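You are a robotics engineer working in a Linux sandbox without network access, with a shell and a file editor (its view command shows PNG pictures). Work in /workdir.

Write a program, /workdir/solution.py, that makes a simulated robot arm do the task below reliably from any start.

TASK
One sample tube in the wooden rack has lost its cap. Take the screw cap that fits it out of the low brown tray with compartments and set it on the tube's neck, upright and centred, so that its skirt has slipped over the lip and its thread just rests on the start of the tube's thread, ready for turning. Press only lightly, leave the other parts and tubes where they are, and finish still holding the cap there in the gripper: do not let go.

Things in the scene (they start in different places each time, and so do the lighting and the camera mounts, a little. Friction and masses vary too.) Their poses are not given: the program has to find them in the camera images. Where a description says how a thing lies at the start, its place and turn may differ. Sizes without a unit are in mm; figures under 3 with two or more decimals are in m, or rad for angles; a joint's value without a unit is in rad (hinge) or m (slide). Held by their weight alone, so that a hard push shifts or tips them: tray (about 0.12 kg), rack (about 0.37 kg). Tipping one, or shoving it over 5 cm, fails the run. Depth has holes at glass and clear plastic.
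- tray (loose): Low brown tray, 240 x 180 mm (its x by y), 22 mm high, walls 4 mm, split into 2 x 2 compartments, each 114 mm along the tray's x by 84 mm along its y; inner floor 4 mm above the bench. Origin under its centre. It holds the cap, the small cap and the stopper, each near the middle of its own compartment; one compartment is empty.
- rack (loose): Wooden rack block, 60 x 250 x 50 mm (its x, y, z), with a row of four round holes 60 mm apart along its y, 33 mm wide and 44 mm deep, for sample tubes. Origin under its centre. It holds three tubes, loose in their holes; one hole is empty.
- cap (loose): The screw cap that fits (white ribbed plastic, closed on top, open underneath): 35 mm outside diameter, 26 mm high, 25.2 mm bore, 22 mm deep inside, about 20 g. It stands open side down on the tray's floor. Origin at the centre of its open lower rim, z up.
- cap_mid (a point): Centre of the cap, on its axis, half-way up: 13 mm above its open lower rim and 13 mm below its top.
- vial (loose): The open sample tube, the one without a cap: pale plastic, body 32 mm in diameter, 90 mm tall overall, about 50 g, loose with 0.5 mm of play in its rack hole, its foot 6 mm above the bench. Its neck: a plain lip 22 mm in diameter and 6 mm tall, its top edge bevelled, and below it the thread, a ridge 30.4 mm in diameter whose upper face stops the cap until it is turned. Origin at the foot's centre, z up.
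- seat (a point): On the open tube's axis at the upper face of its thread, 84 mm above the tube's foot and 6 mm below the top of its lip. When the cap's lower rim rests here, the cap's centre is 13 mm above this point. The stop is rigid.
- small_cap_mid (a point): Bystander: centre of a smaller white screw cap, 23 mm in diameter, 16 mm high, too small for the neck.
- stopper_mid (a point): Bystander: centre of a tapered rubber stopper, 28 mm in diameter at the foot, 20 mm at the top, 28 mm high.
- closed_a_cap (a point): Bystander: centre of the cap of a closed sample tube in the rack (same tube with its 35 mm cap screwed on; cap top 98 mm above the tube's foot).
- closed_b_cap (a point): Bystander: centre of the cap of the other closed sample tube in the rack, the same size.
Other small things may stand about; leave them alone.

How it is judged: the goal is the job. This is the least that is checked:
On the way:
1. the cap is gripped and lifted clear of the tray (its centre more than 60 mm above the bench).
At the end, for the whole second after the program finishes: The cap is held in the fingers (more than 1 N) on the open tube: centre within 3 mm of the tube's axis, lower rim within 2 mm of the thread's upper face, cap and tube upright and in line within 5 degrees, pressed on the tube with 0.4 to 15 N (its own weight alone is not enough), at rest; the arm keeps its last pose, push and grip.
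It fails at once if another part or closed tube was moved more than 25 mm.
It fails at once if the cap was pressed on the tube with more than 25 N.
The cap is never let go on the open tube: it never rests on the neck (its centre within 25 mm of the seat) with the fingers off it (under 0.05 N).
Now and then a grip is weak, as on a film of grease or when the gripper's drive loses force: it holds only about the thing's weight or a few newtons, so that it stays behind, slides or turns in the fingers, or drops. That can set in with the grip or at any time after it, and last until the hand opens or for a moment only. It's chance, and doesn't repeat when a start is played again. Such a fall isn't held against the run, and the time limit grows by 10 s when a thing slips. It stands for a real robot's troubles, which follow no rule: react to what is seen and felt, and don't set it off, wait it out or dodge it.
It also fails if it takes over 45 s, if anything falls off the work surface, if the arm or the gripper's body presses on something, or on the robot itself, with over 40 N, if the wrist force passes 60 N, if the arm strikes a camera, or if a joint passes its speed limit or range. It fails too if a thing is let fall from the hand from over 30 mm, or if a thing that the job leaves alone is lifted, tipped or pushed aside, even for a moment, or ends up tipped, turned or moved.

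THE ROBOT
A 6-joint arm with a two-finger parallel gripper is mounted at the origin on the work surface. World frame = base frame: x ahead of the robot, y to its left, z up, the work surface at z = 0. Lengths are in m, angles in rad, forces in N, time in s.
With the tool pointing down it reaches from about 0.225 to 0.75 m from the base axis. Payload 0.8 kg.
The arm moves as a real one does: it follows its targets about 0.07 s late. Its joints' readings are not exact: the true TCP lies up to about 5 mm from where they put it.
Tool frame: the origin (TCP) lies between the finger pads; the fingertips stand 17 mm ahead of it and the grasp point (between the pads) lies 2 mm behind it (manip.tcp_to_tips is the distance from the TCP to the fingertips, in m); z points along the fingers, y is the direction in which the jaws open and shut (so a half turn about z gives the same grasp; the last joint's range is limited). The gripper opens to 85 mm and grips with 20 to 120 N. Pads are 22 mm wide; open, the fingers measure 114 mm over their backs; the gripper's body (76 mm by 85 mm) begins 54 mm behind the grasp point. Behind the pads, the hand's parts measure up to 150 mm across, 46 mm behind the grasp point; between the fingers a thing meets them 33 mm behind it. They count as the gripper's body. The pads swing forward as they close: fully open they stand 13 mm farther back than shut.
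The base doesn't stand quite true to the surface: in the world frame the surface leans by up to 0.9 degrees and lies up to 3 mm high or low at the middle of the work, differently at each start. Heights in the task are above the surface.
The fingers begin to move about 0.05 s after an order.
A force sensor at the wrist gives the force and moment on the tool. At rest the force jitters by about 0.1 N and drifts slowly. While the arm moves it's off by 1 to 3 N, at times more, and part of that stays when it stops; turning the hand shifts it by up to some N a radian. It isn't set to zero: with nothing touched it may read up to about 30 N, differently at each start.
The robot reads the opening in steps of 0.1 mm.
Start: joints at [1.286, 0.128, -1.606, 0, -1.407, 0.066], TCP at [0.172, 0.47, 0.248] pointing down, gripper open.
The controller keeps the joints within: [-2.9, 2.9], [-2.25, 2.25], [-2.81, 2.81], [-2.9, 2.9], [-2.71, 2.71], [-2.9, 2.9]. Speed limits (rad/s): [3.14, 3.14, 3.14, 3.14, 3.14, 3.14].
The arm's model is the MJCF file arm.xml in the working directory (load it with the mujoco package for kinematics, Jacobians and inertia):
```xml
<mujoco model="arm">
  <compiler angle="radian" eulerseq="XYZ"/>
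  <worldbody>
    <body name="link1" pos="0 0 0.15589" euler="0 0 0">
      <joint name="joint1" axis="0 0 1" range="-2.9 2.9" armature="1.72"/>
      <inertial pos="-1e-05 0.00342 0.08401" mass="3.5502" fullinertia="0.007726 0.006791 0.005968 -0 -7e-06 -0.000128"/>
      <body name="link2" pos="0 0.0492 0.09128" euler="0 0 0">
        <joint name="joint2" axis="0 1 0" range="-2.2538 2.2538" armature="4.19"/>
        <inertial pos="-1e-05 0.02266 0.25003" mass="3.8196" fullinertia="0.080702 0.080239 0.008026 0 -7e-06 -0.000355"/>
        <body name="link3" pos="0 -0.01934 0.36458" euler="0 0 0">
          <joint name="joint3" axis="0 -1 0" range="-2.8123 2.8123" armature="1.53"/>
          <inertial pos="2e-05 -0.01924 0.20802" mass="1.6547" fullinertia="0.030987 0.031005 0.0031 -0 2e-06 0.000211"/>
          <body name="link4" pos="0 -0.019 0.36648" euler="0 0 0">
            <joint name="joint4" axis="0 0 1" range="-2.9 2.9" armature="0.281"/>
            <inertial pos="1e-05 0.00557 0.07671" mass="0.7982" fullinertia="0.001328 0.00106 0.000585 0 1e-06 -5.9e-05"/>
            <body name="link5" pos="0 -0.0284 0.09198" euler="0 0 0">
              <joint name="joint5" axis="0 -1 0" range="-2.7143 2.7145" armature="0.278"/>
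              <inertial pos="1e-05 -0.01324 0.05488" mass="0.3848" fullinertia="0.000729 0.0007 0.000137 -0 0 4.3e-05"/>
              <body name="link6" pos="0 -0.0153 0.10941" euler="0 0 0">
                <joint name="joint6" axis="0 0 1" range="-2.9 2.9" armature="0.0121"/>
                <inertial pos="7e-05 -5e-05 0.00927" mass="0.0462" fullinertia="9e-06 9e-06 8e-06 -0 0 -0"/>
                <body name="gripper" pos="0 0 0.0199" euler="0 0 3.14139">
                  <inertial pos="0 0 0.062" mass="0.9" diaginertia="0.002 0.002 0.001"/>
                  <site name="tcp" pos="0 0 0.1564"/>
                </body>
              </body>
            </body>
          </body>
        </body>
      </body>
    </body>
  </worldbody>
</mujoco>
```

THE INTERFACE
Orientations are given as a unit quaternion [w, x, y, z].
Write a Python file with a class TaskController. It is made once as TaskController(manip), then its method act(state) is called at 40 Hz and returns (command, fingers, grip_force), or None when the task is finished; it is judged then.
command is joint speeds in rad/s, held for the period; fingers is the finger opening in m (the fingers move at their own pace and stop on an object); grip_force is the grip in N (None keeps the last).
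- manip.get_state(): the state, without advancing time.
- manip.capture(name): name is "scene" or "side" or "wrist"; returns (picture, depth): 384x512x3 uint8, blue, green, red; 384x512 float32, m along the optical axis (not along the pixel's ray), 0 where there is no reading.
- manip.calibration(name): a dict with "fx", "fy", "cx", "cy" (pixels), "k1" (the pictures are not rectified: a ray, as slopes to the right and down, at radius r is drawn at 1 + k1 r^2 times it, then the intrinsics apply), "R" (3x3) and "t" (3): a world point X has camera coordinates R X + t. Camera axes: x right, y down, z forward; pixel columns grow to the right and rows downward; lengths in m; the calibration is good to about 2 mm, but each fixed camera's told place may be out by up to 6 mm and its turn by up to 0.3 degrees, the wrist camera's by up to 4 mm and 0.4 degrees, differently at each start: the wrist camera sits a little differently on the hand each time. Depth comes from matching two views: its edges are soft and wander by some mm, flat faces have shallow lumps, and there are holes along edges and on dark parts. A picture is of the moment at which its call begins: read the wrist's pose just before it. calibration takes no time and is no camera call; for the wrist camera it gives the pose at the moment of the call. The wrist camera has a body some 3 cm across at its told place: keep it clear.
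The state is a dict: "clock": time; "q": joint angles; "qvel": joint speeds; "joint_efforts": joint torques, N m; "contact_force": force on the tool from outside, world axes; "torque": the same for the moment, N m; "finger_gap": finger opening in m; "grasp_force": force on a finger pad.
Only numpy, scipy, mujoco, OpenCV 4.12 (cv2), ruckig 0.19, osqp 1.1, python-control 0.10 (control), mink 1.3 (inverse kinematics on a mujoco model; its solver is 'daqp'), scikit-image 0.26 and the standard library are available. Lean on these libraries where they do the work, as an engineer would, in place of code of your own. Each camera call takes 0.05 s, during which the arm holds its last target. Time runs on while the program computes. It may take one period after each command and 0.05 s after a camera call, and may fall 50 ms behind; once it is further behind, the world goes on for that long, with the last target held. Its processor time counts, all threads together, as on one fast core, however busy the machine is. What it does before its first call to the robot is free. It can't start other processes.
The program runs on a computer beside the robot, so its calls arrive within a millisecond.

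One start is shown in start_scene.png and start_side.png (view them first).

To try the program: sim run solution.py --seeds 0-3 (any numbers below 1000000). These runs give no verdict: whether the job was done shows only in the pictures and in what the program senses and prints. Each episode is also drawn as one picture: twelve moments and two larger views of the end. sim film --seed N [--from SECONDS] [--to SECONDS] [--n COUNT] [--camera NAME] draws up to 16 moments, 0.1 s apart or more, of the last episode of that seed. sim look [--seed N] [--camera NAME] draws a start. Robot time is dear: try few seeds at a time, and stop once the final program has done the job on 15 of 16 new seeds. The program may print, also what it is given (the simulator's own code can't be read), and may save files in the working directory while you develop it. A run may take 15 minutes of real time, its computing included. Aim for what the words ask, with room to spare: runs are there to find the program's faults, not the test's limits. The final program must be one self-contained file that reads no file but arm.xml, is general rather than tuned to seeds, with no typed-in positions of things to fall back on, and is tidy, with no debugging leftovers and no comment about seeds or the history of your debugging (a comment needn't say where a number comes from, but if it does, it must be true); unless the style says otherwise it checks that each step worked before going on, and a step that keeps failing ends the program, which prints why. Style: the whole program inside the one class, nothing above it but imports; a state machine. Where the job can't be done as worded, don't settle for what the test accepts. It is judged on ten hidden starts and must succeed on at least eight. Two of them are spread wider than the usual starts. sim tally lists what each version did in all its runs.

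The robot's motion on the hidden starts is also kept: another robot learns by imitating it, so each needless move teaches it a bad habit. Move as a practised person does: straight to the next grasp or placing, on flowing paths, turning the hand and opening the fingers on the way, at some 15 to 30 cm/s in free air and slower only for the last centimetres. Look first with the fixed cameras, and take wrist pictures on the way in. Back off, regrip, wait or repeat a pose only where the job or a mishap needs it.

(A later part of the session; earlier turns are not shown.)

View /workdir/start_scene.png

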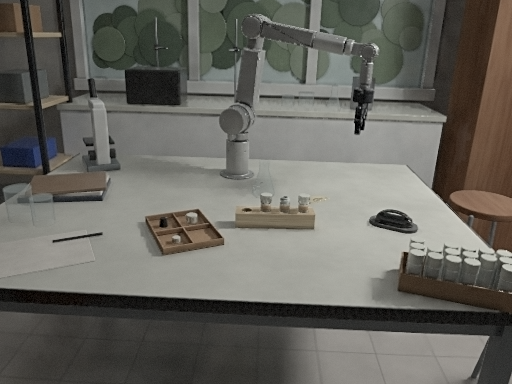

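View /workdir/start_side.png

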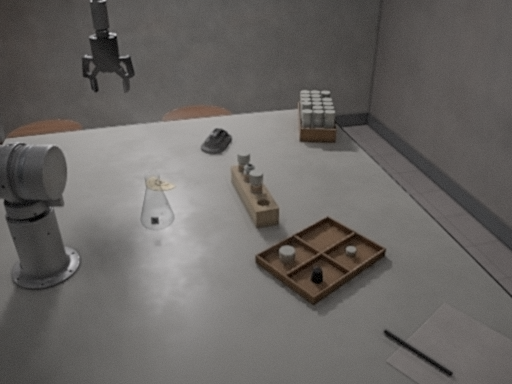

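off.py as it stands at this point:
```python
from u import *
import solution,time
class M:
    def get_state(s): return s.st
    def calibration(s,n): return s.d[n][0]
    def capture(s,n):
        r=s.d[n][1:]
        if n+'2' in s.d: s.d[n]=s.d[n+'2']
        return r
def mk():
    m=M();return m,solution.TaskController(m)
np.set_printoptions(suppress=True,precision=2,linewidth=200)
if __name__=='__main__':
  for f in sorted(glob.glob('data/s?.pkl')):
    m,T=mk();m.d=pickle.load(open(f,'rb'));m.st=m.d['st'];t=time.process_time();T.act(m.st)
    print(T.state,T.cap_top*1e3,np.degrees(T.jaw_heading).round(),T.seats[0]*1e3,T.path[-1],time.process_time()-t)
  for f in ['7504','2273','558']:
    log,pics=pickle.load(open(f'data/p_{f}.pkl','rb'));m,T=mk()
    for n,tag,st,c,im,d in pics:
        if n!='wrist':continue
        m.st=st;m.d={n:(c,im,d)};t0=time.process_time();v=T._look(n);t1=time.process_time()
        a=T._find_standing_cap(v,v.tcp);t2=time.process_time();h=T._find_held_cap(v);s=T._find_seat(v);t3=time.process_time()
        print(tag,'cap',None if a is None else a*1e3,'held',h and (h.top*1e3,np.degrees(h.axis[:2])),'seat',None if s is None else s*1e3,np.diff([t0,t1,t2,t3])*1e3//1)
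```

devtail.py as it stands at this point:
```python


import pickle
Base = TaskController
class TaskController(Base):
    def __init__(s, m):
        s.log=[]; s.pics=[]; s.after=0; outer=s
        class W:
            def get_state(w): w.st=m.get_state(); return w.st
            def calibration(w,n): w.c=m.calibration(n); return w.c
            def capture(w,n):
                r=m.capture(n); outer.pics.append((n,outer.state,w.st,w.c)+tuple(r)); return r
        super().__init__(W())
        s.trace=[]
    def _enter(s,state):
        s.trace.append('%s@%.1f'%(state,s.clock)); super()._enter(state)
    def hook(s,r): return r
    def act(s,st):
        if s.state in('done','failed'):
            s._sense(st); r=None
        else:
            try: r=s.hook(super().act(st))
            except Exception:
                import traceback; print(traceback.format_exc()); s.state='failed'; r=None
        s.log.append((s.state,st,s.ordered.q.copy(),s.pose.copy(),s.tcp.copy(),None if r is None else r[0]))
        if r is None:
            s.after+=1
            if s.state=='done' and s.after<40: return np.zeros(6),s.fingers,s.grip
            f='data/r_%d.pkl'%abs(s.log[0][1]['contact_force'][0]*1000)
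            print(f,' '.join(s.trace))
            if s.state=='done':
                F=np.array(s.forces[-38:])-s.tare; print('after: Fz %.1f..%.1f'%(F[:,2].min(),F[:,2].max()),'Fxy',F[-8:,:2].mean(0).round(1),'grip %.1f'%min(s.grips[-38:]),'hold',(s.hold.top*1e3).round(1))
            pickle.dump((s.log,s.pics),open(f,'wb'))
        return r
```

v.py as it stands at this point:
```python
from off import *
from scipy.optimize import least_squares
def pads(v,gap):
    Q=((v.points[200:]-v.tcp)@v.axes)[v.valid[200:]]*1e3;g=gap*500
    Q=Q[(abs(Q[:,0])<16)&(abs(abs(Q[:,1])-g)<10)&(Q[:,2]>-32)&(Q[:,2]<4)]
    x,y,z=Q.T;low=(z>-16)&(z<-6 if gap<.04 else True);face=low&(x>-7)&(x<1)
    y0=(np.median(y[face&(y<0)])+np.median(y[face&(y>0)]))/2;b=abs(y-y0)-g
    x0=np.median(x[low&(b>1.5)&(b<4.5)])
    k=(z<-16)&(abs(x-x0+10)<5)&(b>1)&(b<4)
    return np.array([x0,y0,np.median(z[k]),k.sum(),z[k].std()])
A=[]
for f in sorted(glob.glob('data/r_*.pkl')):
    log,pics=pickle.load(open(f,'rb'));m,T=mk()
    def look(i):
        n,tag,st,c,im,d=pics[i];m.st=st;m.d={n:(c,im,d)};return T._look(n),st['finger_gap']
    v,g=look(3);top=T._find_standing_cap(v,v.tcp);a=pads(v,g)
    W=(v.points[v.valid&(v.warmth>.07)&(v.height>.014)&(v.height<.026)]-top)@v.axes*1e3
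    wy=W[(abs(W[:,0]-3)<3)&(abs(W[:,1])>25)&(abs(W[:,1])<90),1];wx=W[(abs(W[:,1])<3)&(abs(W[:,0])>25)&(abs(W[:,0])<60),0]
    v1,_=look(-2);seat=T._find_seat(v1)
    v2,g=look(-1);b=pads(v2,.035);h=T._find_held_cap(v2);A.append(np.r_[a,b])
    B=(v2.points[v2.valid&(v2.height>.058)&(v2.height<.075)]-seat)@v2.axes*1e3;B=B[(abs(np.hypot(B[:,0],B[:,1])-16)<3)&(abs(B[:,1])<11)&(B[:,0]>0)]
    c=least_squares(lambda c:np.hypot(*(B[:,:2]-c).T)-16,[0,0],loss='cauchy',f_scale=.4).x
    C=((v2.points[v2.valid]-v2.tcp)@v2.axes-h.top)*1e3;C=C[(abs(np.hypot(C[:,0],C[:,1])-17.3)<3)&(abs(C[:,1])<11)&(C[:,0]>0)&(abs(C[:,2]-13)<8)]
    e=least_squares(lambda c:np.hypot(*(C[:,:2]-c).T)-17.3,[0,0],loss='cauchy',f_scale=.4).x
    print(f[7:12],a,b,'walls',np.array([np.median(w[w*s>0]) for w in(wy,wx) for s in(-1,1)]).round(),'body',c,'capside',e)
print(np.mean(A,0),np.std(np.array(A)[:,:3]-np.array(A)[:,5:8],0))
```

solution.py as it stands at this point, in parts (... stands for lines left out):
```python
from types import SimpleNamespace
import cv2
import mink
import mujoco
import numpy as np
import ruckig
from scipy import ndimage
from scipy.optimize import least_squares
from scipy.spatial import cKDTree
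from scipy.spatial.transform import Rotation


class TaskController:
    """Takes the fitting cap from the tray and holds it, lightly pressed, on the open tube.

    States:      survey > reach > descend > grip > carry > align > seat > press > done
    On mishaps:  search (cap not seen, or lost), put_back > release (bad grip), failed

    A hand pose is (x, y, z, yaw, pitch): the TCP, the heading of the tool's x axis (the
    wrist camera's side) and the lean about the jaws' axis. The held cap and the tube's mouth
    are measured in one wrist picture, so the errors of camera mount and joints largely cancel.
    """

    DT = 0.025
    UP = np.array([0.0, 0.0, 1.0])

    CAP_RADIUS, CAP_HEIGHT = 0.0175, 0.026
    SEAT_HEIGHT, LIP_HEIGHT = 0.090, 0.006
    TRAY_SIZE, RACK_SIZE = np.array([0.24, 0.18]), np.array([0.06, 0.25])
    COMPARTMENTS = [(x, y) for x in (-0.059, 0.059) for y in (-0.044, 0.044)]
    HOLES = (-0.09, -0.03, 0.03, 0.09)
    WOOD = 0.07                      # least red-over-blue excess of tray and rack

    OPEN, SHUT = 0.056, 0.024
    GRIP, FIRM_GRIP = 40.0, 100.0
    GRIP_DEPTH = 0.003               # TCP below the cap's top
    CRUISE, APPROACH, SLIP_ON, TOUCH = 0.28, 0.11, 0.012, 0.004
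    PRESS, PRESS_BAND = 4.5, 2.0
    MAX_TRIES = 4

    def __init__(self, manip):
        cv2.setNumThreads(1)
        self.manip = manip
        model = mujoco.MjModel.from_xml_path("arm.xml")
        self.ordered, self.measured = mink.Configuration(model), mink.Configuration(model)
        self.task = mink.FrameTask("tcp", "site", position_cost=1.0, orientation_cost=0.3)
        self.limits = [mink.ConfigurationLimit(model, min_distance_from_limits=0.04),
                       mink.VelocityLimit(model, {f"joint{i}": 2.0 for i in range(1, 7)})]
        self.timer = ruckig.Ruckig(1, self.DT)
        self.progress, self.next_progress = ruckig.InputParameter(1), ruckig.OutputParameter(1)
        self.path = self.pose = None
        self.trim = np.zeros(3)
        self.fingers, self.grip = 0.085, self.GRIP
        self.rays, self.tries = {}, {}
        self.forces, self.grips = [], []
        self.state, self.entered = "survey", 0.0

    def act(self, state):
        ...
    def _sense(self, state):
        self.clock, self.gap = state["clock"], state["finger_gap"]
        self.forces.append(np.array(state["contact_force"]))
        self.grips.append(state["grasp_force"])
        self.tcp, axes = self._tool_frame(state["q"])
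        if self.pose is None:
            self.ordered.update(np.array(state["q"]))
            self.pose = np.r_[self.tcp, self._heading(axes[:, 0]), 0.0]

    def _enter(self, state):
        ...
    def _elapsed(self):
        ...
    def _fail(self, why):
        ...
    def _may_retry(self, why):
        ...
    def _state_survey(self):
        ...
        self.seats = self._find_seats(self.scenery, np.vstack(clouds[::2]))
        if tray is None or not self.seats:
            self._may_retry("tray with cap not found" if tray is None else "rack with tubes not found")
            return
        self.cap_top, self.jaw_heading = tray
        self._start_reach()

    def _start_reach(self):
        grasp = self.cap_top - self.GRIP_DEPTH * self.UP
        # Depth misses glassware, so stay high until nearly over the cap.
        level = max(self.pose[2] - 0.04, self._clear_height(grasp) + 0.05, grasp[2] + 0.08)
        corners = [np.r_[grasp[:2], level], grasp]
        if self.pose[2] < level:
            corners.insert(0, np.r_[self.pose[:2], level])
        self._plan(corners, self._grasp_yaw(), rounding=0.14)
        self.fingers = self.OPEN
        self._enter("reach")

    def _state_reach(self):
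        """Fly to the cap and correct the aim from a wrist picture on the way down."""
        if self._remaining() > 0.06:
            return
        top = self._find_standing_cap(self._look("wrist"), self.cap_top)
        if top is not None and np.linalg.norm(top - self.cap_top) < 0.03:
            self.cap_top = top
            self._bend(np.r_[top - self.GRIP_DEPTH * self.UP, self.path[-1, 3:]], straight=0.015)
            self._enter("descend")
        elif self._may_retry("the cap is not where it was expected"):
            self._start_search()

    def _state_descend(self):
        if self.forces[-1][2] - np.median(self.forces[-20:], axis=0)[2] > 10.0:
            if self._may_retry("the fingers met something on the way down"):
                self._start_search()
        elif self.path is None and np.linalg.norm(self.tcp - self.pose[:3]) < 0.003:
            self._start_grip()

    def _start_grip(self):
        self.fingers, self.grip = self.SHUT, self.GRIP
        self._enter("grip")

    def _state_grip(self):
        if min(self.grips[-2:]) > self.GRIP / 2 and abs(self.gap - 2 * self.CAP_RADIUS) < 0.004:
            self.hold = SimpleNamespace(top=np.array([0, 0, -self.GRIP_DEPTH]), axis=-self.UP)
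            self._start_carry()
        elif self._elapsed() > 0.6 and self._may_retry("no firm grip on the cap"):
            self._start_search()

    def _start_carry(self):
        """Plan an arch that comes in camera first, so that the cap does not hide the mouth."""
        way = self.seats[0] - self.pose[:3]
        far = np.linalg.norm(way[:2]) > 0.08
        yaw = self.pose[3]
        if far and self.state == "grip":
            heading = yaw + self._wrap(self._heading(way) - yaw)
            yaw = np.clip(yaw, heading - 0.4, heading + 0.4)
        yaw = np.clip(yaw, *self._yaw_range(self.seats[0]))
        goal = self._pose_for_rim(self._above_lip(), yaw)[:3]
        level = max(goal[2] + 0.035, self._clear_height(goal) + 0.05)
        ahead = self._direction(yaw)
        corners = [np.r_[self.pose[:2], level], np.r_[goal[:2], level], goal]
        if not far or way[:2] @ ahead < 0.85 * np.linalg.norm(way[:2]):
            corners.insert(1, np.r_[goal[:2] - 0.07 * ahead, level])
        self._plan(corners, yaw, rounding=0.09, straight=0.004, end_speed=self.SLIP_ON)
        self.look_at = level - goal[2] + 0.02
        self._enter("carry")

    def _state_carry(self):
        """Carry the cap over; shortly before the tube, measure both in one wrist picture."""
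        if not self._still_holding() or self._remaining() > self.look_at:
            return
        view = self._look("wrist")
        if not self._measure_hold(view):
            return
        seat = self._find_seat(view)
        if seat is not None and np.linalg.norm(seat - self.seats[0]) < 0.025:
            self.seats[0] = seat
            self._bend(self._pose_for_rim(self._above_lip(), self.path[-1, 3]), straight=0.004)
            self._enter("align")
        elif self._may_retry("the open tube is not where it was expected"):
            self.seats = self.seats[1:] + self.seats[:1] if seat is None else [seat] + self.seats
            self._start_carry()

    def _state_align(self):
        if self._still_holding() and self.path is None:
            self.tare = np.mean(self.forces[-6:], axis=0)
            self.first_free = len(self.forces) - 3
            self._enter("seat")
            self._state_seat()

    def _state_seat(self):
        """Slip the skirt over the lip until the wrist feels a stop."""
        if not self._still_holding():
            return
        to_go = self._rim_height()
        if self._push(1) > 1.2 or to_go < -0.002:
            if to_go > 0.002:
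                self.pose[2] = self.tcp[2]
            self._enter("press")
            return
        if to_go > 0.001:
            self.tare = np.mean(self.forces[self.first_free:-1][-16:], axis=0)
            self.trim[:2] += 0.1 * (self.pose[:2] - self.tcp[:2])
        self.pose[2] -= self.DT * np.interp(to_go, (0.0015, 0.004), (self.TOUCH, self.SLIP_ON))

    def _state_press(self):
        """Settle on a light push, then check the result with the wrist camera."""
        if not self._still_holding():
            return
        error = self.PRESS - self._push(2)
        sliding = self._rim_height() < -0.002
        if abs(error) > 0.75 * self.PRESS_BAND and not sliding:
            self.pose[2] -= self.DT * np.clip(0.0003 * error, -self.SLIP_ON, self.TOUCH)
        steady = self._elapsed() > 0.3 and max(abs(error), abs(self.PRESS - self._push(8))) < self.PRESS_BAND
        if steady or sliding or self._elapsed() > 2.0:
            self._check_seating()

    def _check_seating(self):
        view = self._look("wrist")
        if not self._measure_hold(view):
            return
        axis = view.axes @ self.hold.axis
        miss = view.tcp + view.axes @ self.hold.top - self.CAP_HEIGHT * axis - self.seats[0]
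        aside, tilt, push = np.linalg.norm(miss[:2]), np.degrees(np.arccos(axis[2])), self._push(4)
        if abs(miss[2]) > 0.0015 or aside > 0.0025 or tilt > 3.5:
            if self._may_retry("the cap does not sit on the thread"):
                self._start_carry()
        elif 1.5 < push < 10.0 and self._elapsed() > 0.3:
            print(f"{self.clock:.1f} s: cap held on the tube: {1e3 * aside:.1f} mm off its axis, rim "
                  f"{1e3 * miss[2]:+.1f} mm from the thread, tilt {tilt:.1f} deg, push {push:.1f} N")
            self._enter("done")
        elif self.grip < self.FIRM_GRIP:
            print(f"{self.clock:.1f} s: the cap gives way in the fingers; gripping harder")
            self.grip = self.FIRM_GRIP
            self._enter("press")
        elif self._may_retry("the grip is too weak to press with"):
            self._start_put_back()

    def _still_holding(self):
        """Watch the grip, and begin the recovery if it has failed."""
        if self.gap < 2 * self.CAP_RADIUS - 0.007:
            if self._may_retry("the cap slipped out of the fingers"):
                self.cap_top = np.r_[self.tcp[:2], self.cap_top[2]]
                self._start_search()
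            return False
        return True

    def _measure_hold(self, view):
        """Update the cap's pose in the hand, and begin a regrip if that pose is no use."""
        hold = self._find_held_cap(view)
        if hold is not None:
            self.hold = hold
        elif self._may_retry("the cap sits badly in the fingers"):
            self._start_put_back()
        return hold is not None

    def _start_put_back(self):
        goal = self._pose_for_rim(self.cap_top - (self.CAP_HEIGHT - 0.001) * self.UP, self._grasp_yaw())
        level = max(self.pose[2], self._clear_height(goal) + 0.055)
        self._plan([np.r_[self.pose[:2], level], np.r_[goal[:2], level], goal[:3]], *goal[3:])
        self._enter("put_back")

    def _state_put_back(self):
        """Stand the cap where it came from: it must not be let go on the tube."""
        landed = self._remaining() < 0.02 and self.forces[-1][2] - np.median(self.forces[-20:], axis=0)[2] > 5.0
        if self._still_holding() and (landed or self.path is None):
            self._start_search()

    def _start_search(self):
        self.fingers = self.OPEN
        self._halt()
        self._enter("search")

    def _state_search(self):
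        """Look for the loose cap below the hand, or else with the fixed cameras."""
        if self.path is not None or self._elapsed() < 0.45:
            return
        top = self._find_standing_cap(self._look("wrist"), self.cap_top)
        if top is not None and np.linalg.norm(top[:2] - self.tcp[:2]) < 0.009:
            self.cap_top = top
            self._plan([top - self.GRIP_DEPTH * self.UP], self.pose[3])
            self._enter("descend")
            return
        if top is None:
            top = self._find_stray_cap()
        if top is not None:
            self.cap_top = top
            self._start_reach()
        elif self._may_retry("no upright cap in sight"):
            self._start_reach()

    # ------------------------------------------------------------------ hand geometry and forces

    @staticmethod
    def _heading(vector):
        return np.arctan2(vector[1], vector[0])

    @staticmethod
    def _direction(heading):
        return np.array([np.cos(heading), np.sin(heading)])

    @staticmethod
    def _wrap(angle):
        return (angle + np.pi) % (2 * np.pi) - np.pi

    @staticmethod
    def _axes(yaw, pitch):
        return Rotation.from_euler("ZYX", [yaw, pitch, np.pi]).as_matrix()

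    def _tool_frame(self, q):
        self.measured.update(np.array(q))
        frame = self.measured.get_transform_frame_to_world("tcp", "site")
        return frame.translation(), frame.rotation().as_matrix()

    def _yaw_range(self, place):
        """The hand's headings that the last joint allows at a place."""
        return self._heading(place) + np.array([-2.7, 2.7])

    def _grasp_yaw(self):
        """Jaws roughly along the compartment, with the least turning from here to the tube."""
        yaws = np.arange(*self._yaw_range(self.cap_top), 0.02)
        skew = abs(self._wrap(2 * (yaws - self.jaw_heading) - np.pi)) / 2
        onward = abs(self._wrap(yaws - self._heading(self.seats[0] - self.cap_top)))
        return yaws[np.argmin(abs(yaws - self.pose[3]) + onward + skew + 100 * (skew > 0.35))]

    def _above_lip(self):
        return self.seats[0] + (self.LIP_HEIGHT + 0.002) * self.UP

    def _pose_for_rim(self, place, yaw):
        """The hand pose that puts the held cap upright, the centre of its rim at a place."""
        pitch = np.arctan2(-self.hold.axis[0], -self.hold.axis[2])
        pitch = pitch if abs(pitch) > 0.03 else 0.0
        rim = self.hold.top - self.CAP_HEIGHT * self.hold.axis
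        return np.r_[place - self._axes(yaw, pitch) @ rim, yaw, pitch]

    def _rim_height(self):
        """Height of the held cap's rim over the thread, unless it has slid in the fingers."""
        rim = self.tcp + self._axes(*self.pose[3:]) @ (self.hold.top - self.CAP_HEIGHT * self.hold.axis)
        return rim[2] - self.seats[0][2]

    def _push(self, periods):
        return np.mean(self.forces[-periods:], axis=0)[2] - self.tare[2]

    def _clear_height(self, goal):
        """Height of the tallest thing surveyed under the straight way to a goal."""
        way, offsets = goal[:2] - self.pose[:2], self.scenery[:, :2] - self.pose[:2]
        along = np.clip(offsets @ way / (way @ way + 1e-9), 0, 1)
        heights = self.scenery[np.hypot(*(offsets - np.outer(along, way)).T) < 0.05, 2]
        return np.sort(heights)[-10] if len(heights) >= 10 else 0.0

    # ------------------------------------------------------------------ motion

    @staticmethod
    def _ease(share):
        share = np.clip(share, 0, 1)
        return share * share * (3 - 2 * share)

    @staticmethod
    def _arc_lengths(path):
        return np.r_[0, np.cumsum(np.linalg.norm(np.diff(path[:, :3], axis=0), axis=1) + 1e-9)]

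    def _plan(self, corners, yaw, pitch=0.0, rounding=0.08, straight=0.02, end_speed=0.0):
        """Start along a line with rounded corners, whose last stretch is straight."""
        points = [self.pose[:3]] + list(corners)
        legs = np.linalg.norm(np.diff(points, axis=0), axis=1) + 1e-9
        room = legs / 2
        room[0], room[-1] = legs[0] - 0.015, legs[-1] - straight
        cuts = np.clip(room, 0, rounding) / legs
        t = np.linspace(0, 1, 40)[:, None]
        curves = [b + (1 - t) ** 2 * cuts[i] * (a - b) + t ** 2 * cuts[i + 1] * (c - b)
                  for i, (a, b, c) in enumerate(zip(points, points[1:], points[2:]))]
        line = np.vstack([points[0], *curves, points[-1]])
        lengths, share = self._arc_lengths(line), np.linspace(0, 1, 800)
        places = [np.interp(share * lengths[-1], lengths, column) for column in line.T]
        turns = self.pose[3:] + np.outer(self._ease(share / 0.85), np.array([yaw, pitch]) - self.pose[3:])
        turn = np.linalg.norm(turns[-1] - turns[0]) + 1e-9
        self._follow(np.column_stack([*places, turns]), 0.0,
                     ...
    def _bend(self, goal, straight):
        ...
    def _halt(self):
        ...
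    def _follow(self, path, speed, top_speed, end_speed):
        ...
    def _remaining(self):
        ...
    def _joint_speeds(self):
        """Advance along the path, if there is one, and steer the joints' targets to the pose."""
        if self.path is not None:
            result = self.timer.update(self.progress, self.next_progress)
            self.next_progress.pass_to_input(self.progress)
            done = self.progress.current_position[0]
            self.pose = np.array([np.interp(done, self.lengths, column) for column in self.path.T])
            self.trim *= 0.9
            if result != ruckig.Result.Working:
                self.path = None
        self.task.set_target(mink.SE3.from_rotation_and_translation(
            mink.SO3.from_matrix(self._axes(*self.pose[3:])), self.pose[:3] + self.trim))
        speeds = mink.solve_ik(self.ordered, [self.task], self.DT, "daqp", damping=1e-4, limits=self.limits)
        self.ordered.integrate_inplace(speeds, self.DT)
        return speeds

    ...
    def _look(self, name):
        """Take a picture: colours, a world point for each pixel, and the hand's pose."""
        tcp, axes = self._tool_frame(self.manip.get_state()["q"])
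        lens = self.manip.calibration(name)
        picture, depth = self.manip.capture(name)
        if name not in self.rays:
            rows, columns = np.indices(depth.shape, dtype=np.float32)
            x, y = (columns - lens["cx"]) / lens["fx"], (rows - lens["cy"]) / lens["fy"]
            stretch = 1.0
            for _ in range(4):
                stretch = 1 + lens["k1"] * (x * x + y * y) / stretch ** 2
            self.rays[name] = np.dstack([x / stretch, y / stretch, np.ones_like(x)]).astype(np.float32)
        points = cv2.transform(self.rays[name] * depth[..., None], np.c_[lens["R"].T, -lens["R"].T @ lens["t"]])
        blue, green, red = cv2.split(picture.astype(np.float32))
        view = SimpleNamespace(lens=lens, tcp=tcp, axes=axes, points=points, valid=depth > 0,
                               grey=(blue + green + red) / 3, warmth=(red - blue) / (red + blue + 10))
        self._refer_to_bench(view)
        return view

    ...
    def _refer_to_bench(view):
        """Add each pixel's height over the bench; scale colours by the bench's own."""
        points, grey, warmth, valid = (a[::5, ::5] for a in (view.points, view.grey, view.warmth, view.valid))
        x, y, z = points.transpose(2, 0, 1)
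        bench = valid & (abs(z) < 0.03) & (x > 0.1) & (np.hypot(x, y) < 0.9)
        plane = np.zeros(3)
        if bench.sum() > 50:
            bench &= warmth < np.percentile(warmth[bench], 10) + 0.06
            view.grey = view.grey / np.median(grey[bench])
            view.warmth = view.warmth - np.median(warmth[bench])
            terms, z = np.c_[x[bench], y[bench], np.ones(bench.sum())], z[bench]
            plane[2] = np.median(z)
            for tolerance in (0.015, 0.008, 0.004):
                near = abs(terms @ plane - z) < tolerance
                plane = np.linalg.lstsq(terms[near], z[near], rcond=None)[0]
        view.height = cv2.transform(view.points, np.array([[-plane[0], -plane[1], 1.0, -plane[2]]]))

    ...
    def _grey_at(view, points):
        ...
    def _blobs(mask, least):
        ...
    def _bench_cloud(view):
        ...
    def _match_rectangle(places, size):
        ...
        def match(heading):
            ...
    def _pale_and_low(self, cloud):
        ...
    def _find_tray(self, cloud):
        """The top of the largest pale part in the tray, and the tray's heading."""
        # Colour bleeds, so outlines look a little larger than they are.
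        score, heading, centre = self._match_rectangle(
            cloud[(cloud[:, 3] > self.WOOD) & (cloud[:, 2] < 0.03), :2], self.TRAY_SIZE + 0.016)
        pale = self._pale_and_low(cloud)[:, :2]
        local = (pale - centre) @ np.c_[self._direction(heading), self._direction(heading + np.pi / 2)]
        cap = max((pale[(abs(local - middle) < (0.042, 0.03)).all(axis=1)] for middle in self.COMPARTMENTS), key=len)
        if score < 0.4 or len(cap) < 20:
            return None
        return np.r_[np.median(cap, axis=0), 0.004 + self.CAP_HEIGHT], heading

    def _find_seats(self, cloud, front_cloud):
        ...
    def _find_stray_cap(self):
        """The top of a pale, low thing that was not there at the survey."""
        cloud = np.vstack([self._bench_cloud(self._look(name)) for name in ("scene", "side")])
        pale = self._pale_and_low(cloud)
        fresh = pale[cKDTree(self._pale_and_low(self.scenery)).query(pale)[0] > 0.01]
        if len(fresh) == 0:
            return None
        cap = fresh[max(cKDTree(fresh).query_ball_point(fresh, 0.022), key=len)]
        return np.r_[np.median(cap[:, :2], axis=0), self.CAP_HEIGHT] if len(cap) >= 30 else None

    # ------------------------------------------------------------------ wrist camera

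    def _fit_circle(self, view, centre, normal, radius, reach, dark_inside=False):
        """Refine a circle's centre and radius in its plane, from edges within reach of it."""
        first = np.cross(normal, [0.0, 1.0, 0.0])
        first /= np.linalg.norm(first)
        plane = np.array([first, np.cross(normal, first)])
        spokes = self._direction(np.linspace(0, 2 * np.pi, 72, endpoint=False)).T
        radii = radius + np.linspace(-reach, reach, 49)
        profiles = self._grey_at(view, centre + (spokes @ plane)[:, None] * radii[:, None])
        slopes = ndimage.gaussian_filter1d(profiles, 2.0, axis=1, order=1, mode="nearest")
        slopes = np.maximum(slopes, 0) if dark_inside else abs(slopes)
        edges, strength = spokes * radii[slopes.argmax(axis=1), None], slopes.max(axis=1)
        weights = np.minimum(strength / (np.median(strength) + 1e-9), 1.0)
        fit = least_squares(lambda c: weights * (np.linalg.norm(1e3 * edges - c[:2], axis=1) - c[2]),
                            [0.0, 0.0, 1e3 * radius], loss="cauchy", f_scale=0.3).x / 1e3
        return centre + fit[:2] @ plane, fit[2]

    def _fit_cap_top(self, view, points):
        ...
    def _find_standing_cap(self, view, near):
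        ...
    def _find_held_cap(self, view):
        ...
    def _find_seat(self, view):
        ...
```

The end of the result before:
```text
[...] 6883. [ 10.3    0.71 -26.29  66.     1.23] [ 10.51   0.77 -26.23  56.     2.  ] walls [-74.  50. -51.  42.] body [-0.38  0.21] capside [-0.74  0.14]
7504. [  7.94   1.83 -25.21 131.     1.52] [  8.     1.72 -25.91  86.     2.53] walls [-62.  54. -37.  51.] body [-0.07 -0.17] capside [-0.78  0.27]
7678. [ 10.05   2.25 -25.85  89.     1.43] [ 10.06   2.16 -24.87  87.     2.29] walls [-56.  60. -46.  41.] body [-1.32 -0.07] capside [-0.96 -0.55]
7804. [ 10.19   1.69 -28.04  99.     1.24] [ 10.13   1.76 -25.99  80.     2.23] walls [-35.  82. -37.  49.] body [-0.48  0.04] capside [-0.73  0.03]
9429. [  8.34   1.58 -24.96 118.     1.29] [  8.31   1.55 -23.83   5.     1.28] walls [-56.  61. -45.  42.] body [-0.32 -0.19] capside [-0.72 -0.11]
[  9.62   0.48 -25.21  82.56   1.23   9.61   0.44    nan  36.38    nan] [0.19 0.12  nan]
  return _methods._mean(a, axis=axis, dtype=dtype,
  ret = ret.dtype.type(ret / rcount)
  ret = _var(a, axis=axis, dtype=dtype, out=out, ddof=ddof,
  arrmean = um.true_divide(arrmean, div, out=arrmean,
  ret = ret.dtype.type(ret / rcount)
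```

```bash
cd /workdir; cp solution.py old1.py; python3 - <<'E'
s=open('solution.py').read()
def between(a,b,new):
    global s
    i=s.index(a);j=s.index(b,i);s=s[:i]+new+s[j:]
def rep(a,b):
    global s
    assert s.count(a)==1,a
    s=s.replace(a,b)
between("    On mishaps:","\n    A hand pose","""    On mishaps:  steady (the cap may have slid), lift_off and put_down (bad grip),
                 search (cap lost, or set down to be gripped anew), failed
""")
between("    OPEN, SHUT","    MAX_TRIES",'''    # Boxes round the hand: half width, thickness outward of a pad's face, reach ahead of the TCP.
    HAND = ((0.011, 0.007, 0.015), (0.007, 0.0145, 0.0105), (0.02, 0.03, -0.022),
            (0.02, 0.053, -0.046), (0.038, 0.021, -0.054))
    PAD_CORNER = np.array([0.010, 0.0, -0.0245])   # pads' upper corner on the camera's side, at OPEN

    OPEN, SHUT = 0.046, 0.024
    WEAK_GRIP, GRIP, FIRM_GRIP = 15.0, 40.0, 80.0
    GRIP_DEPTH = 0.005               # TCP below the cap's top
    CRUISE, APPROACH, ALIGN, SLIP_ON, TOUCH = 0.28, 0.11, 0.06, 0.012, 0.004
    PRESS, PRESS_BAND = 4.5, 2.0
''')
rep("        self.path = self.pose = None\n","        self.pose = self.seen_tcp = None\n        self.under_way = False\n")
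between("    def _start_reach","    # ------------------------------------------------------------------ hand geometry",'''    def _start_reach(self):
        grasp = self.cap_top - self.GRIP_DEPTH * self.UP
        look_at = self._last_drop(grasp) + 0.045
        # Depth misses glassware, so stay high until nearly over the cap.
        level = max(self.pose[2] - 0.04, self._tallest(self.pose, grasp) + 0.05, grasp[2] + look_at + 0.02)
        corners = [np.r_[grasp[:2], level], grasp]
        if self.pose[2] < level:
            corners.insert(0, np.r_[self.pose[:2], level])
        path = self._route(corners, self._grasp_yaw(), rounding=0.14, straight=self._last_drop(grasp))
        self._follow(path, self.CRUISE, self.APPROACH if self.state == "survey" else 0.0, short=look_at)
        self.fingers = self.OPEN
        self._enter("reach")

    def _state_reach(self):
        """Fly to the cap and correct the aim from a wrist picture on the way down."""
        if not self.under_way:
            self._go_for_cap(within=0.03)

    def _go_for_cap(self, within):
        """Look with the wrist camera; go down if the cap is below the hand, else go and find it."""
        view = self._look("wrist")
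        self.bench = view.bench
        if self.seen_tcp is None:
            self.seen_tcp = self._find_tcp(view)
        top = self._find_standing_cap(view, self.cap_top)
        if top is None:
            if self._may_retry("no upright cap in sight"):
                self._widen_search()
            return
        self.cap_top = top
        if np.linalg.norm(top[:2] - self.tcp[:2]) > within:
            if self._may_retry("the cap stands somewhere else"):
                self._start_reach()
            return
        grasp = self._clear_grasp(view)
        if grasp is not None:
            self._go_in(grasp, self._last_drop(grasp), self.APPROACH, 0.0)
            self._enter("descend")
        elif self._may_retry("no room for the fingers beside the cap"):
            self._start_search()

    def _state_descend(self):
        if self._bump() > 6.0:
            if self._may_retry("the fingers met something on the way down"):
                self.pose[:3] = self.tcp
                self._follow(self._route([self.tcp + 0.04 * self.UP], self.pose[3]), self.APPROACH)
                self._enter("search")
        elif not self.under_way and (np.linalg.norm(self.tcp - self.pose[:3]) < 0.003 or self._elapsed() > 4.0):
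            self.fingers, self.grip = self.SHUT, self.GRIP
            self._enter("grip")

    def _state_grip(self):
        if self._firm(2) and abs(self.gap - 2 * self.CAP_RADIUS) < 0.004:
            top = self._axes(*self.pose[3:]).T @ (self.cap_top - self.tcp)
            self.hold = SimpleNamespace(top=top, axis=-self.UP)
            self._start_carry()
        elif self._elapsed() > 0.5 and self._may_retry("no firm grip on the cap"):
            self._start_search()

    def _start_carry(self):
        """Plan an arch that comes in camera first, so that the cap does not hide the mouth."""
        way = (self.seats[0] - self.pose[:3])[:2]
        yaw = self.pose[3]
        turn = self._wrap(self._heading(way) - yaw)
        direct = self.state == "grip" and np.linalg.norm(way) > 0.12 and abs(turn) < 1.6
        if direct:
            yaw += turn - np.clip(turn, -0.4, 0.4)
        yaw = np.clip(yaw, *self._yaw_range(self.seats[0]))
        goal = self._pose_for_rim(self._above_lip(), yaw)
        level = max(goal[2] + 0.03, self._tallest(self.pose, goal) + 0.045)
        lifted = np.r_[self.pose[:2], level]
        if direct and abs(self._wrap(self._heading(way) - yaw)) < 0.6:
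            path = self._route([lifted, np.r_[goal[:2], level], goal[:3]], yaw, straight=0.005)
            lengths = self._arc_lengths(path)
            in_view = np.argmax(np.linalg.norm(path[:, :2] - goal[:2], axis=1) < 0.028)
            self._follow(path, self.CRUISE, self.ALIGN, short=lengths[-1] - lengths[in_view])
        else:
            viewpoint = np.r_[goal[:2] - 0.035 * self._direction(yaw), level]
            self._follow(self._route([lifted, viewpoint], yaw, straight=0.0), self.CRUISE)
        self._enter("carry")

    def _state_carry(self):
        """Carry the cap over; shortly before the tube, measure both in one wrist picture."""
        if not self._still_holding() or self.under_way:
            return
        view = self._look("wrist")
        if not self._measure_hold(view):
            return
        seat = self._find_seat(view)
        if seat is not None and np.linalg.norm(seat - self.seats[0]) < 0.025:
            self.seats[0] = seat
            self._start_align(self.path[-1, 3])
        elif self._may_retry("the open tube is not where it was expected"):
            self.seats = self.seats[1:] + self.seats[:1] if seat is None else [seat] + self.seats
            self._start_carry()

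    def _start_align(self, yaw):
        self._go_in(self._pose_for_rim(self._above_lip(), yaw), 0.005, self.ALIGN, self.SLIP_ON)
        self._enter("align")

    def _state_align(self):
        if not self._still_holding():
            return
        if self._bump() > 4.0:
            self.pose[:3] = self.tcp
            if self._may_retry("the cap touched too early"):
                self._start_carry()
        elif not self._firm(1):
            self._halt()
            self._enter("steady")
        elif not self.under_way:
            self.tare = np.mean(self.forces[-6:])
            self._enter("seat")
            self._state_seat()

    def _state_steady(self):
        """The grip faltered just before the tube: measure the cap anew before going in."""
        if self._still_holding() and not self.under_way and self._firm(2) and self._measure_hold(self._look("wrist")):
            if self._rim_offset()[2] > self.LIP_HEIGHT + 0.005:
                self._start_align(self.pose[3])
            else:
                self._start_carry()

    def _state_seat(self):
        """Slip the skirt over the lip until the wrist feels a stop."""
        if not self._still_holding():
            return
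        to_go = self._rim_offset()[2]
        if self._push(1) > 1.2 or to_go < -0.002:
            if to_go > 0.002:
                self.pose[2] = self.tcp[2]
            self._enter("press")
            return
        if to_go > 0.001:
            self.tare += 0.1 * self._push(1)
            self.trim[:2] += 0.1 * (self.pose[:2] - self.tcp[:2])
        self.pose[2] -= self.DT * np.interp(to_go, (0.0015, 0.004), (self.TOUCH, self.SLIP_ON))

    def _state_press(self):
        """Settle on a light push, then check the result with the wrist camera."""
        if not self._still_holding():
            return
        to_go, error = self._rim_offset()[2], self.PRESS - self._push(2)
        if to_go > 0.002 and self._push(2) < 1.0:
            self.pose[2] -= self.DT * self.TOUCH
        elif abs(error) > 0.75 * self.PRESS_BAND:
            self.pose[2] -= self.DT * np.clip(0.0004 * error, -self.SLIP_ON, self.TOUCH)
        settled = max(abs(error), abs(self.PRESS - self._push(8))) < self.PRESS_BAND and self._elapsed() > 0.3
        if self._firm(4) and (settled or to_go < -0.002 or self._elapsed() > 2.5):
            self._check_seating()

    def _check_seating(self):
        view = self._look("wrist")
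        if not self._measure_hold(view):
            return
        miss, push = self._rim_offset(), self._push(4)
        aside, tilt = np.linalg.norm(miss[:2]), np.degrees(np.arccos(min(view.axes[2] @ self.hold.axis, 1.0)))
        if abs(miss[2]) > 0.0015 or aside > 0.0025 or tilt > 3.5:
            if self._may_retry("the cap does not sit on the thread"):
                self._start_lift_off(then=self._start_carry)
        elif 1.5 < push < 10.0:
            print(f"{self.clock:.1f} s: cap held on the tube: {1e3 * aside:.1f} mm off its axis, rim "
                  f"{1e3 * miss[2]:+.1f} mm from the thread, tilt {tilt:.1f} deg, push {push:.1f} N")
            self._enter("done")
        elif self._may_retry("the cap gives way in the fingers when pressed"):
            if self.grip < self.FIRM_GRIP:
                self.grip = self.FIRM_GRIP
                self._enter("press")
            else:
                self._start_regrip()

    def _still_holding(self):
        """Watch the grip: squeeze harder if it falters, and begin a recovery if it fails."""
        if self.gap < 2 * self.CAP_RADIUS - 0.007:
            if self._may_retry("the cap slipped out of the fingers"):
                self.cap_top = np.r_[self.tcp[:2], self.cap_top[2]]
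                self._start_search()
            return False
        if not self._firm(1):
            self.grip = self.FIRM_GRIP
        if max(self.grips[-12:]) < self.WEAK_GRIP and self.state not in ("lift_off", "put_down"):
            if self._may_retry("the grip has gone weak"):
                self._start_regrip()
            return False
        return True

    def _measure_hold(self, view):
        """Update the cap's pose in the hand, and begin a regrip if that pose is no use."""
        hold = self._find_held_cap(view)
        self.hold = hold or self.hold
        if hold is not None and -hold.axis[2] > np.cos(self.MAX_LEAN):
            return True
        if self._may_retry("the cap sits badly in the fingers"):
            self._start_regrip()
        return False

    def _start_regrip(self):
        if np.linalg.norm(self._rim_offset()) < 2 * self.LIP_HEIGHT:
            self._start_lift_off(then=self._start_put_down)
        else:
            self._start_put_down()

    def _start_lift_off(self, then):
        self.after_lift_off = then
        self._follow(self._route([self.pose[:3] + 0.006 * self.UP], *self.pose[3:]), 2 * self.SLIP_ON)
        self._enter("lift_off")

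    def _state_lift_off(self):
        """See that the cap comes along before leaving the neck: it must not be let go there."""
        if not self._still_holding() or self.under_way:
            return
        self.hold = self._find_held_cap(self._look("wrist")) or self.hold
        if self._rim_offset()[2] > 0.002:
            self.after_lift_off()
        elif self.hold.top[2] > 0.002:
            self._fail("the grip is too weak to press the cap or to lift it off the tube")
        elif self._may_retry("the cap stays behind on the tube"):
            self._start_lift_off(self.after_lift_off)

    def _start_put_down(self):
        self._halt()
        self.set_down_at = None
        self._enter("put_down")

    def _state_put_down(self):
        """Brake, then stand the cap on the nearest free spot to grip it anew."""
        if not self._still_holding():
            return
        if self.set_down_at is None:
            if not self.under_way:
                self.cap_top = self._free_spot()
                rim = self.cap_top - (self.CAP_HEIGHT - 0.002) * self.UP
                goal = self.set_down_at = self._pose_for_rim(rim, np.clip(self.pose[3], *self._yaw_range(rim)))
                level = max(self.pose[2], self._tallest(self.pose, goal) + 0.045)
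                corners = [np.r_[self.pose[:2], level], np.r_[goal[:2], level], goal[:3]]
                overhead = np.linalg.norm(goal[:2] - self.pose[:2]) < 0.01
                self._follow(self._route(corners[2:] if overhead else corners, *goal[3:]), self.CRUISE, braking=0.3)
        elif not self.under_way or (self.pose[2] - self.set_down_at[2] < 0.02 and self._bump() > 4.0):
            self.pose[:3], self.under_way = self.tcp, False
            self._start_search()

    def _start_search(self):
        self.fingers = self.OPEN
        self._halt()
        self._enter("search")

    def _state_search(self):
        """Once the fingers are open and a fallen cap has landed, look for it."""
        if not self.under_way and self._elapsed() > 0.4:
            self._go_for_cap(within=0.03 if self.tcp[2] > self.cap_top[2] + 0.03 else 0.012)

    def _widen_search(self):
        """Go where the fixed cameras see a stray cap, or else rise for a wider view."""
        top = self._find_stray_cap()
        if top is not None and np.linalg.norm(top[:2] - self.tcp[:2]) > 0.03:
            self.cap_top = top
            self._start_reach()
            return
        if top is None and self.pose[2] < 0.18:
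            self._follow(self._route([np.r_[self.pose[:2], 0.19]], self.pose[3]), self.CRUISE)
        else:
            self._halt()
        self._enter("search")

''')
rep("    MAX_TRIES = 4\n","    MAX_LEAN = 0.35\n    MAX_TRIES = 4\n")
rep('self.forces.append(np.array(state["contact_force"]))','self.forces.append(state["contact_force"][2])')
rep("pitch = pitch if abs(pitch) > 0.03 else 0.0","pitch = np.clip(pitch, -self.MAX_LEAN, self.MAX_LEAN) if abs(pitch) > 0.03 else 0.0")
between("    def _rim_height","    # ------------------------------------------------------------------ motion",'''    def _rim_offset(self):
        """From the seat to the centre of the held cap's rim, unless it has slid since last seen."""
        rim = self.tcp + self._axes(*self.pose[3:]) @ (self.hold.top - self.CAP_HEIGHT * self.hold.axis)
        return rim - self.seats[0]

    def _firm(self, periods):
        return min(self.grips[-periods:]) > self.WEAK_GRIP

    def _push(self, periods):
        return np.mean(self.forces[-periods:]) - self.tare

    def _bump(self):
        return self.forces[-1] - np.median(self.forces[-30:])

    def _tallest(self, start, goal):
        """Height of the tallest thing surveyed near the straight way between two places."""
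        things = self.scenery[self.scenery[:, 2] > 0.015]
        way, offsets = goal[:2] - start[:2], things[:, :2] - start[:2]
        along = np.clip(offsets @ way / (way @ way + 1e-9), 0, 1)
        heights = things[np.hypot(*(offsets - np.outer(along, way)).T) < 0.05, 2]
        return np.sort(heights)[-10] if len(heights) >= 10 else 0.0

    def _last_drop(self, grasp):
        """How far above a grasp the fingertips get in among things."""
        return max(0.02, self._tallest(grasp, grasp) + 0.015 - grasp[2])

    def _free_spot(self):
        """Where the cap's top will be when it is set down: its last place if near, else bare bench."""
        if np.linalg.norm(self.cap_top[:2] - self.pose[:2]) < 0.06:
            return self.cap_top
        cell = 0.02
        edges = np.arange(-1.0, 1.0, cell)
        low = self.scenery[:, 2] < 0.012
        bare, taken = (np.histogram2d(*self.scenery[rows, :2][::3].T, (edges, edges))[0] for rows in (low, ~low))
        room = cell * ndimage.distance_transform_edt((bare > 0) & (taken < 2))
        spots = edges[np.argwhere(room > 0.075)] + cell / 2
        spots = spots[abs(np.linalg.norm(spots, axis=1) - 0.5) < 0.2]
        if len(spots) == 0:
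            return self.cap_top
        spot = spots[np.argmin(np.linalg.norm(spots - self.pose[:2], axis=1))]
        return np.r_[spot, self.bench @ np.r_[spot, 1.0] + self.CAP_HEIGHT]

''')
between("    def _plan","        self.task.set_target",'''    def _route(self, corners, yaw, pitch=0.0, rounding=0.09, straight=0.02):
        """Poses along a line with rounded corners; the hand has turned before the last, straight bit."""
        points = [self.pose[:3]] + list(corners)
        legs = np.linalg.norm(np.diff(points, axis=0), axis=1) + 1e-9
        room = legs / 2
        room[0], room[-1] = legs[0] - 0.015, legs[-1] - straight
        cuts = np.clip(room, 0, rounding) / legs
        t = np.linspace(0, 1, 40)[:, None]
        curves = [b + (1 - t) ** 2 * cuts[i] * (a - b) + t ** 2 * cuts[i + 1] * (c - b)
                  for i, (a, b, c) in enumerate(zip(points, points[1:], points[2:]))]
        line = np.vstack([points[0], *curves, points[-1]])
        lengths = self._arc_lengths(line)
        along = np.linspace(0, lengths[-1], 800)
        turned = self._ease(along / max(lengths[-1] - straight, lengths[-1] / 2))
        return np.column_stack([*(np.interp(along, lengths, column) for column in line.T),
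                                self.pose[3:] + np.outer(turned, (yaw, pitch) - self.pose[3:])])

    def _go_in(self, goal, straight, top_speed, end_speed):
        """Ease the rest of the path over to a corrected goal; if none is left, go in from above."""
        done = self.progress.current_position[0]
        if self.lengths[-1] - done > straight + 0.01:
            path = np.vstack([self.pose, self.path[self.lengths > done]])
            lengths = self._arc_lengths(path)
            path += np.outer(self._ease(lengths / (lengths[-1] - straight)), goal - path[-1])
            speed = self.progress.current_velocity[0]
        else:
            above = goal[:3] + np.clip(self.pose[2] - goal[2], 0.0, straight + 0.02) * self.UP
            path, speed = self._route([above, goal[:3]], *goal[3:], straight=straight), 0.0
        self._follow(path, top_speed, end_speed, speed=speed, braking=0.3)

    def _follow(self, path, top_speed, end_speed=0.0, speed=0.0, short=0.0, braking=0.45):
        """Start along a path, up to a point so far short of its end."""
        self.path, self.lengths, self.under_way = path, self._arc_lengths(path), True
        turn_per_metre = np.max(np.linalg.norm(np.diff(path[:, 3:], axis=0), axis=1) / np.diff(self.lengths))
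        top_speed = max(min(top_speed, 1.3 / (turn_per_metre + 1e-9)), 1e-4)
        progress = self.progress
        progress.current_position, progress.current_acceleration = [0.0], [0.0]
        progress.current_velocity, progress.target_velocity = [min(speed, top_speed)], [min(end_speed, top_speed)]
        progress.target_position = [self.lengths[-1] - short]
        progress.max_velocity, progress.max_jerk = [top_speed], [6.0]
        progress.max_acceleration, progress.min_acceleration = [0.8], [-braking]

    def _halt(self):
        """Brake along the present path and drop the rest of it."""
        progress = self.progress
        stop = min(progress.current_position[0] + 0.12 * progress.current_velocity[0], self.lengths[-1])
        keep = np.searchsorted(self.lengths, stop) + 1
        self.path, self.lengths = self.path[:keep], self.lengths[:keep]
        progress.target_position, progress.target_velocity = [stop], [0.0]
        progress.min_acceleration, progress.max_jerk = [-1.8], [60.0]

    def _joint_speeds(self):
        """Advance along the path, if under way, and steer the joints' targets to the pose."""
        if self.under_way:
            self.under_way = self.timer.update(self.progress, self.next_progress) == ruckig.Result.Working
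            self.next_progress.pass_to_input(self.progress)
            done = self.progress.current_position[0]
            self.pose = np.array([np.interp(done, self.lengths, column) for column in self.path.T])
            self.trim *= 0.9
''')
rep("points=points, valid=depth > 0,","points=points, depth=depth, valid=depth > 0,")
rep("        view.height = cv2","        view.bench = plane\n        view.height = cv2")
rep('''        pale = self._pale_and_low(cloud)[:, :2]
        local = (pale - centre) @''','''        pale = self._pale_and_low(cloud)
        local = (pale[:, :2] - centre) @''')
rep('''        cap = max((pale[(abs(local - middle) < (0.042, 0.03)).all(axis=1)] for middle in self.COMPARTMENTS), key=len)
''','''        parts = [pale[(abs(local - middle) < (0.048, 0.033)).all(axis=1)] for middle in self.COMPARTMENTS]
        cap = max(parts, key=lambda part: np.sum(part[:, 2] - 0.012))
''')
rep("np.r_[np.median(cap, axis=0), 0.004","np.r_[np.median(cap[:, :2], axis=0), 0.004")
rep('''    def _fit_circle(''','''    def _find_tcp(self, view):
        """Where the wrist camera sees the TCP, in the tool frame, judging by the open pads."""
        points = (view.points[view.valid & (view.depth < 0.16)] - view.tcp) @ view.axes
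        x, y, z = points[(abs(points[:, 0]) < 0.016) & (abs(abs(points[:, 1]) - self.gap / 2) < 0.01)].T
        shank = (z > -0.016) & (z < 0.004)
        faces = [y[shank & (abs(x + 0.003) < 0.004) & (side * y > 0)] for side in (-1, 1)]
        if min(map(len, faces)) < 10:
            return np.zeros(3)
        middle = (np.median(faces[0]) + np.median(faces[1])) / 2
        pad = abs(abs(y - middle) - self.gap / 2 - 0.0028) < 0.0015
        flank, ledge = x[pad & shank], z[pad & (abs(z - self.PAD_CORNER[2]) < 0.007) & (abs(x) < 0.005)]
        return np.array([np.median(flank) - self.PAD_CORNER[0] if len(flank) >= 10 else 0.0, middle,
                         np.median(ledge) - self.PAD_CORNER[2] if len(ledge) >= 10 else 0.0]).clip(-0.004, 0.004)

    def _clear_grasp(self, view):
        """The grasp nearest the planned one that keeps the hand off the walls and all else in view."""
        hand = view.valid & (view.depth < 0.16) & (view.grey < 0.45) & (view.points[..., 2] > view.tcp[2] - 0.017)
        smeared = cv2.morphologyEx(view.depth, cv2.MORPH_GRADIENT, np.ones((3, 3), np.uint8)) > 0.012
        usable = view.valid & ~smeared & (cv2.dilate(hand.astype(np.uint8), np.ones((17, 17), np.uint8)) == 0)
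        centre = self.cap_top - self.GRIP_DEPTH * self.UP
        things = view.points[::2, ::2][usable[::2, ::2]] - centre
        distance = np.linalg.norm(things[:, :2], axis=1)
        things = things[(distance > 0.023) & (distance < np.where(things[:, 2] > 0.018, 0.085, 0.045))
                        & (things[:, 2] > -0.015) & (things[:, 2] < 0.085)]
        margin, planned = 0.002, self.path[-1, 3]
        options = []
        for yaw in np.clip(planned + np.radians(np.arange(-90, 91, 7.5)), *self._yaw_range(centre)):
            x, y, z = (things @ self._axes(yaw, 0.0)).T
            for shift in (0.0, -0.002, 0.002):
                needs = np.max([np.where((abs(x) < width + margin) & (abs(y - shift) < self.OPEN / 2 + thick + margin),
                                         ahead + margin - z, 0.0) for width, thick, ahead in self.HAND], axis=0)
                lift = np.sort(np.r_[needs, 0.0, 0.0])[-2]
                options.append((lift + 0.006 * abs(yaw - planned) + abs(shift) / 2, lift, yaw, shift))
        _, lift, yaw, shift = min(options)
        if lift > 0.011:
            return None
        return np.r_[centre + self._axes(yaw, 0.0) @ ((0.0, shift, -lift) - self.seen_tcp), yaw, 0.0]

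    def _fit_circle(''')
open('solution.py','w').write(s)
d=open('devtail.py').read()
d=d.replace("F=np.array(s.forces[-38:])-s.tare;","F=np.array([l[1]['contact_force'] for l in s.log[-38:]]);F[:,2]-=s.tare;F[:,:2]-=np.mean([l[1]['contact_force'][:2] for l in s.log if l[0]=='align'][-8:],0);")
d=d.replace("(s.hold.top*1e3).round(1))","((s.hold.top-s.seen_tcp)*1e3).round(1),'weak',sum(l[1]['grasp_force']<15 for l in s.log if l[0] in('carry','align','seat','press','done','steady','put_down','lift_off')))")
open('devtail.py','w').write(d)
E
cat > v.py <<'E'
from off import *
for f in sorted(glob.glob('data/r_*.pkl')):
    log,pics=pickle.load(open(f,'rb'));m,T=mk()
    m.st=pics[0][2];m.d={'scene':pics[0][3:],'side':pics[1][3:],'scene2':pics[2][3:]};T.act(m.st);c0=T.cap_top
    def look(i):
        n,tag,st,c,im,d=pics[i];m.st=st;m.d={n:(c,im,d)};T.gap=st['finger_gap'];return T._look(n)
    t=time.process_time();v=look(3);T.seen_tcp=T._find_tcp(v);T.cap_top=T._find_standing_cap(v,c0);g=T._clear_grasp(v);t=time.process_time()-t
    seat=T._find_seat(look(-2));T.bench=v.bench;T.pose[:3]=seat;t2=time.process_time();fs=T._free_spot();t2=time.process_time()-t2
    print(f[7:12],'coarse err',(c0-T.cap_top)*1e3,(T.seats[0]-seat)*1e3,'tcp',T.seen_tcp*1e3,'grasp',(T._axes(*g[3:]).T@(g[:3]-T.cap_top)+T.seen_tcp)*1e3,np.degrees(g[3]-T.path[-1,3]).round(),round(t,3),'spot',fs[:2]-seat[:2],round(t2,3))
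E
OMP_NUM_THREADS=1 python3 v.py
```

```text
11433 coarse err [-0.88  1.58  2.53] [-4.57 -1.09  5.37] tcp [-3.24  1.56  1.48] grasp [0. 0. 5.] 0.0 0.022 spot [0.11 0.03] 0.005
16988 coarse err [-0.97 -3.31 -0.86] [  1.5  -12.55   0.53] tcp [1.22 0.59 0.  ] grasp [-0. -0.  5.] 0.0 0.024 spot [ 0.07 -0.17] 0.005
2273. coarse err [ 4.84 -0.59  1.15] [ 3.56 -0.86  1.82] tcp [-1.37 -2.2  -0.69] grasp [0. 0. 5.] 0.0 0.026 spot [ 0.09 -0.1 ] 0.005
232.p coarse err [ 0.41 -1.93 -0.68] [ 0.2  -6.06 -0.43] tcp [-0.78 -0.79 -1.04] grasp [-0.  0.  5.] 0.0 0.023 spot [0.13 0.  ] 0.004
3452. coarse err [-4.23 -0.29 -1.56] [-2.98 -6.41 -3.39] tcp [ 0.2   2.53 -2.27] grasp [0. 0. 5.] 0.0 0.019 spot [ 0.11 -0.  ] 0.005
3490. coarse err [-0.1  -2.28  5.96] [ 0.48 -7.97  1.9 ] tcp [3.05 1.48 0.  ] grasp [ 0. -0.  5.] 0.0 0.02 spot [-0.15  0.1 ] 0.005
3505. coarse err [-0.39 -1.55  3.85] [ 8.55 -7.38 -2.66] tcp [ 0.65 -2.88 -2.75] grasp [-0.  0.  5.] 0.0 0.017 spot [-0.11  0.01] 0.005
4078. coarse err [-6.89  1.21  0.94] [-0.19 -1.41 -4.72] tcp [ 0.23 -0.57 -0.82] grasp [-0.  0.  5.] 0.0 0.018 spot [-0.12 -0.01] 0.005
4801. coarse err [2.55 8.74 1.09] [4.23 1.27 0.66] tcp [-1.91 -1.76  1.34] grasp [0. 0. 5.] 0.0 0.02 spot [-0.15 -0.05] 0.005
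558.p coarse err [0.72 5.51 4.08] [ 7.2   2.86 -1.66] tcp [-2.77  1.24  0.26] grasp [ 0. -0.  5.] 0.0 0.018 spot [ 0.08 -0.19] 0.004
5707. coarse err [-0.78  0.6  -5.68] [ 2.67 -6.64 -4.26] tcp [1.82 0.44 0.  ] grasp [0. 0. 5.] 0.0 0.018 spot [-0.16 -0.12] 0.005
6883. coarse err [ 1.51 -0.81  1.94] [ 3.65 -2.42  0.2 ] tcp [ 0.3   0.71 -1.84] grasp [0. 0. 5.] 0.0 0.018 spot [0.12 0.  ] 0.004
7504. coarse err [ 2.55  7.69 -1.07] [ 0.8   3.11 -4.55] tcp [-2.07  1.83 -0.82] grasp [-0.  0.  5.] 0.0 0.019 spot [ 0.12 -0.05] 0.005
7678. coarse err [-5.84  2.52 -1.83] [-7.61 -4.17  2.4 ] tcp [ 0.04  2.25 -1.54] grasp [-0.  0.  5.] 0.0 0.017 spot [-0.23  0.01] 0.005
7804. coarse err [-0.2   1.21 -4.6 ] [ 4.88 -0.95 -5.88] tcp [ 0.19  1.69 -4.  ] grasp [-0.  0.  5.] 45.0 0.017 spot [ 0.12 -0.02] 0.004
9429. coarse err [-1.53 -0.66 -2.58] [-2.68 -4.26  1.19] tcp [-1.66  1.58 -0.59] grasp [ 0. -0.  5.] 0.0 0.017 spot [0.11 0.04] 0.004
```

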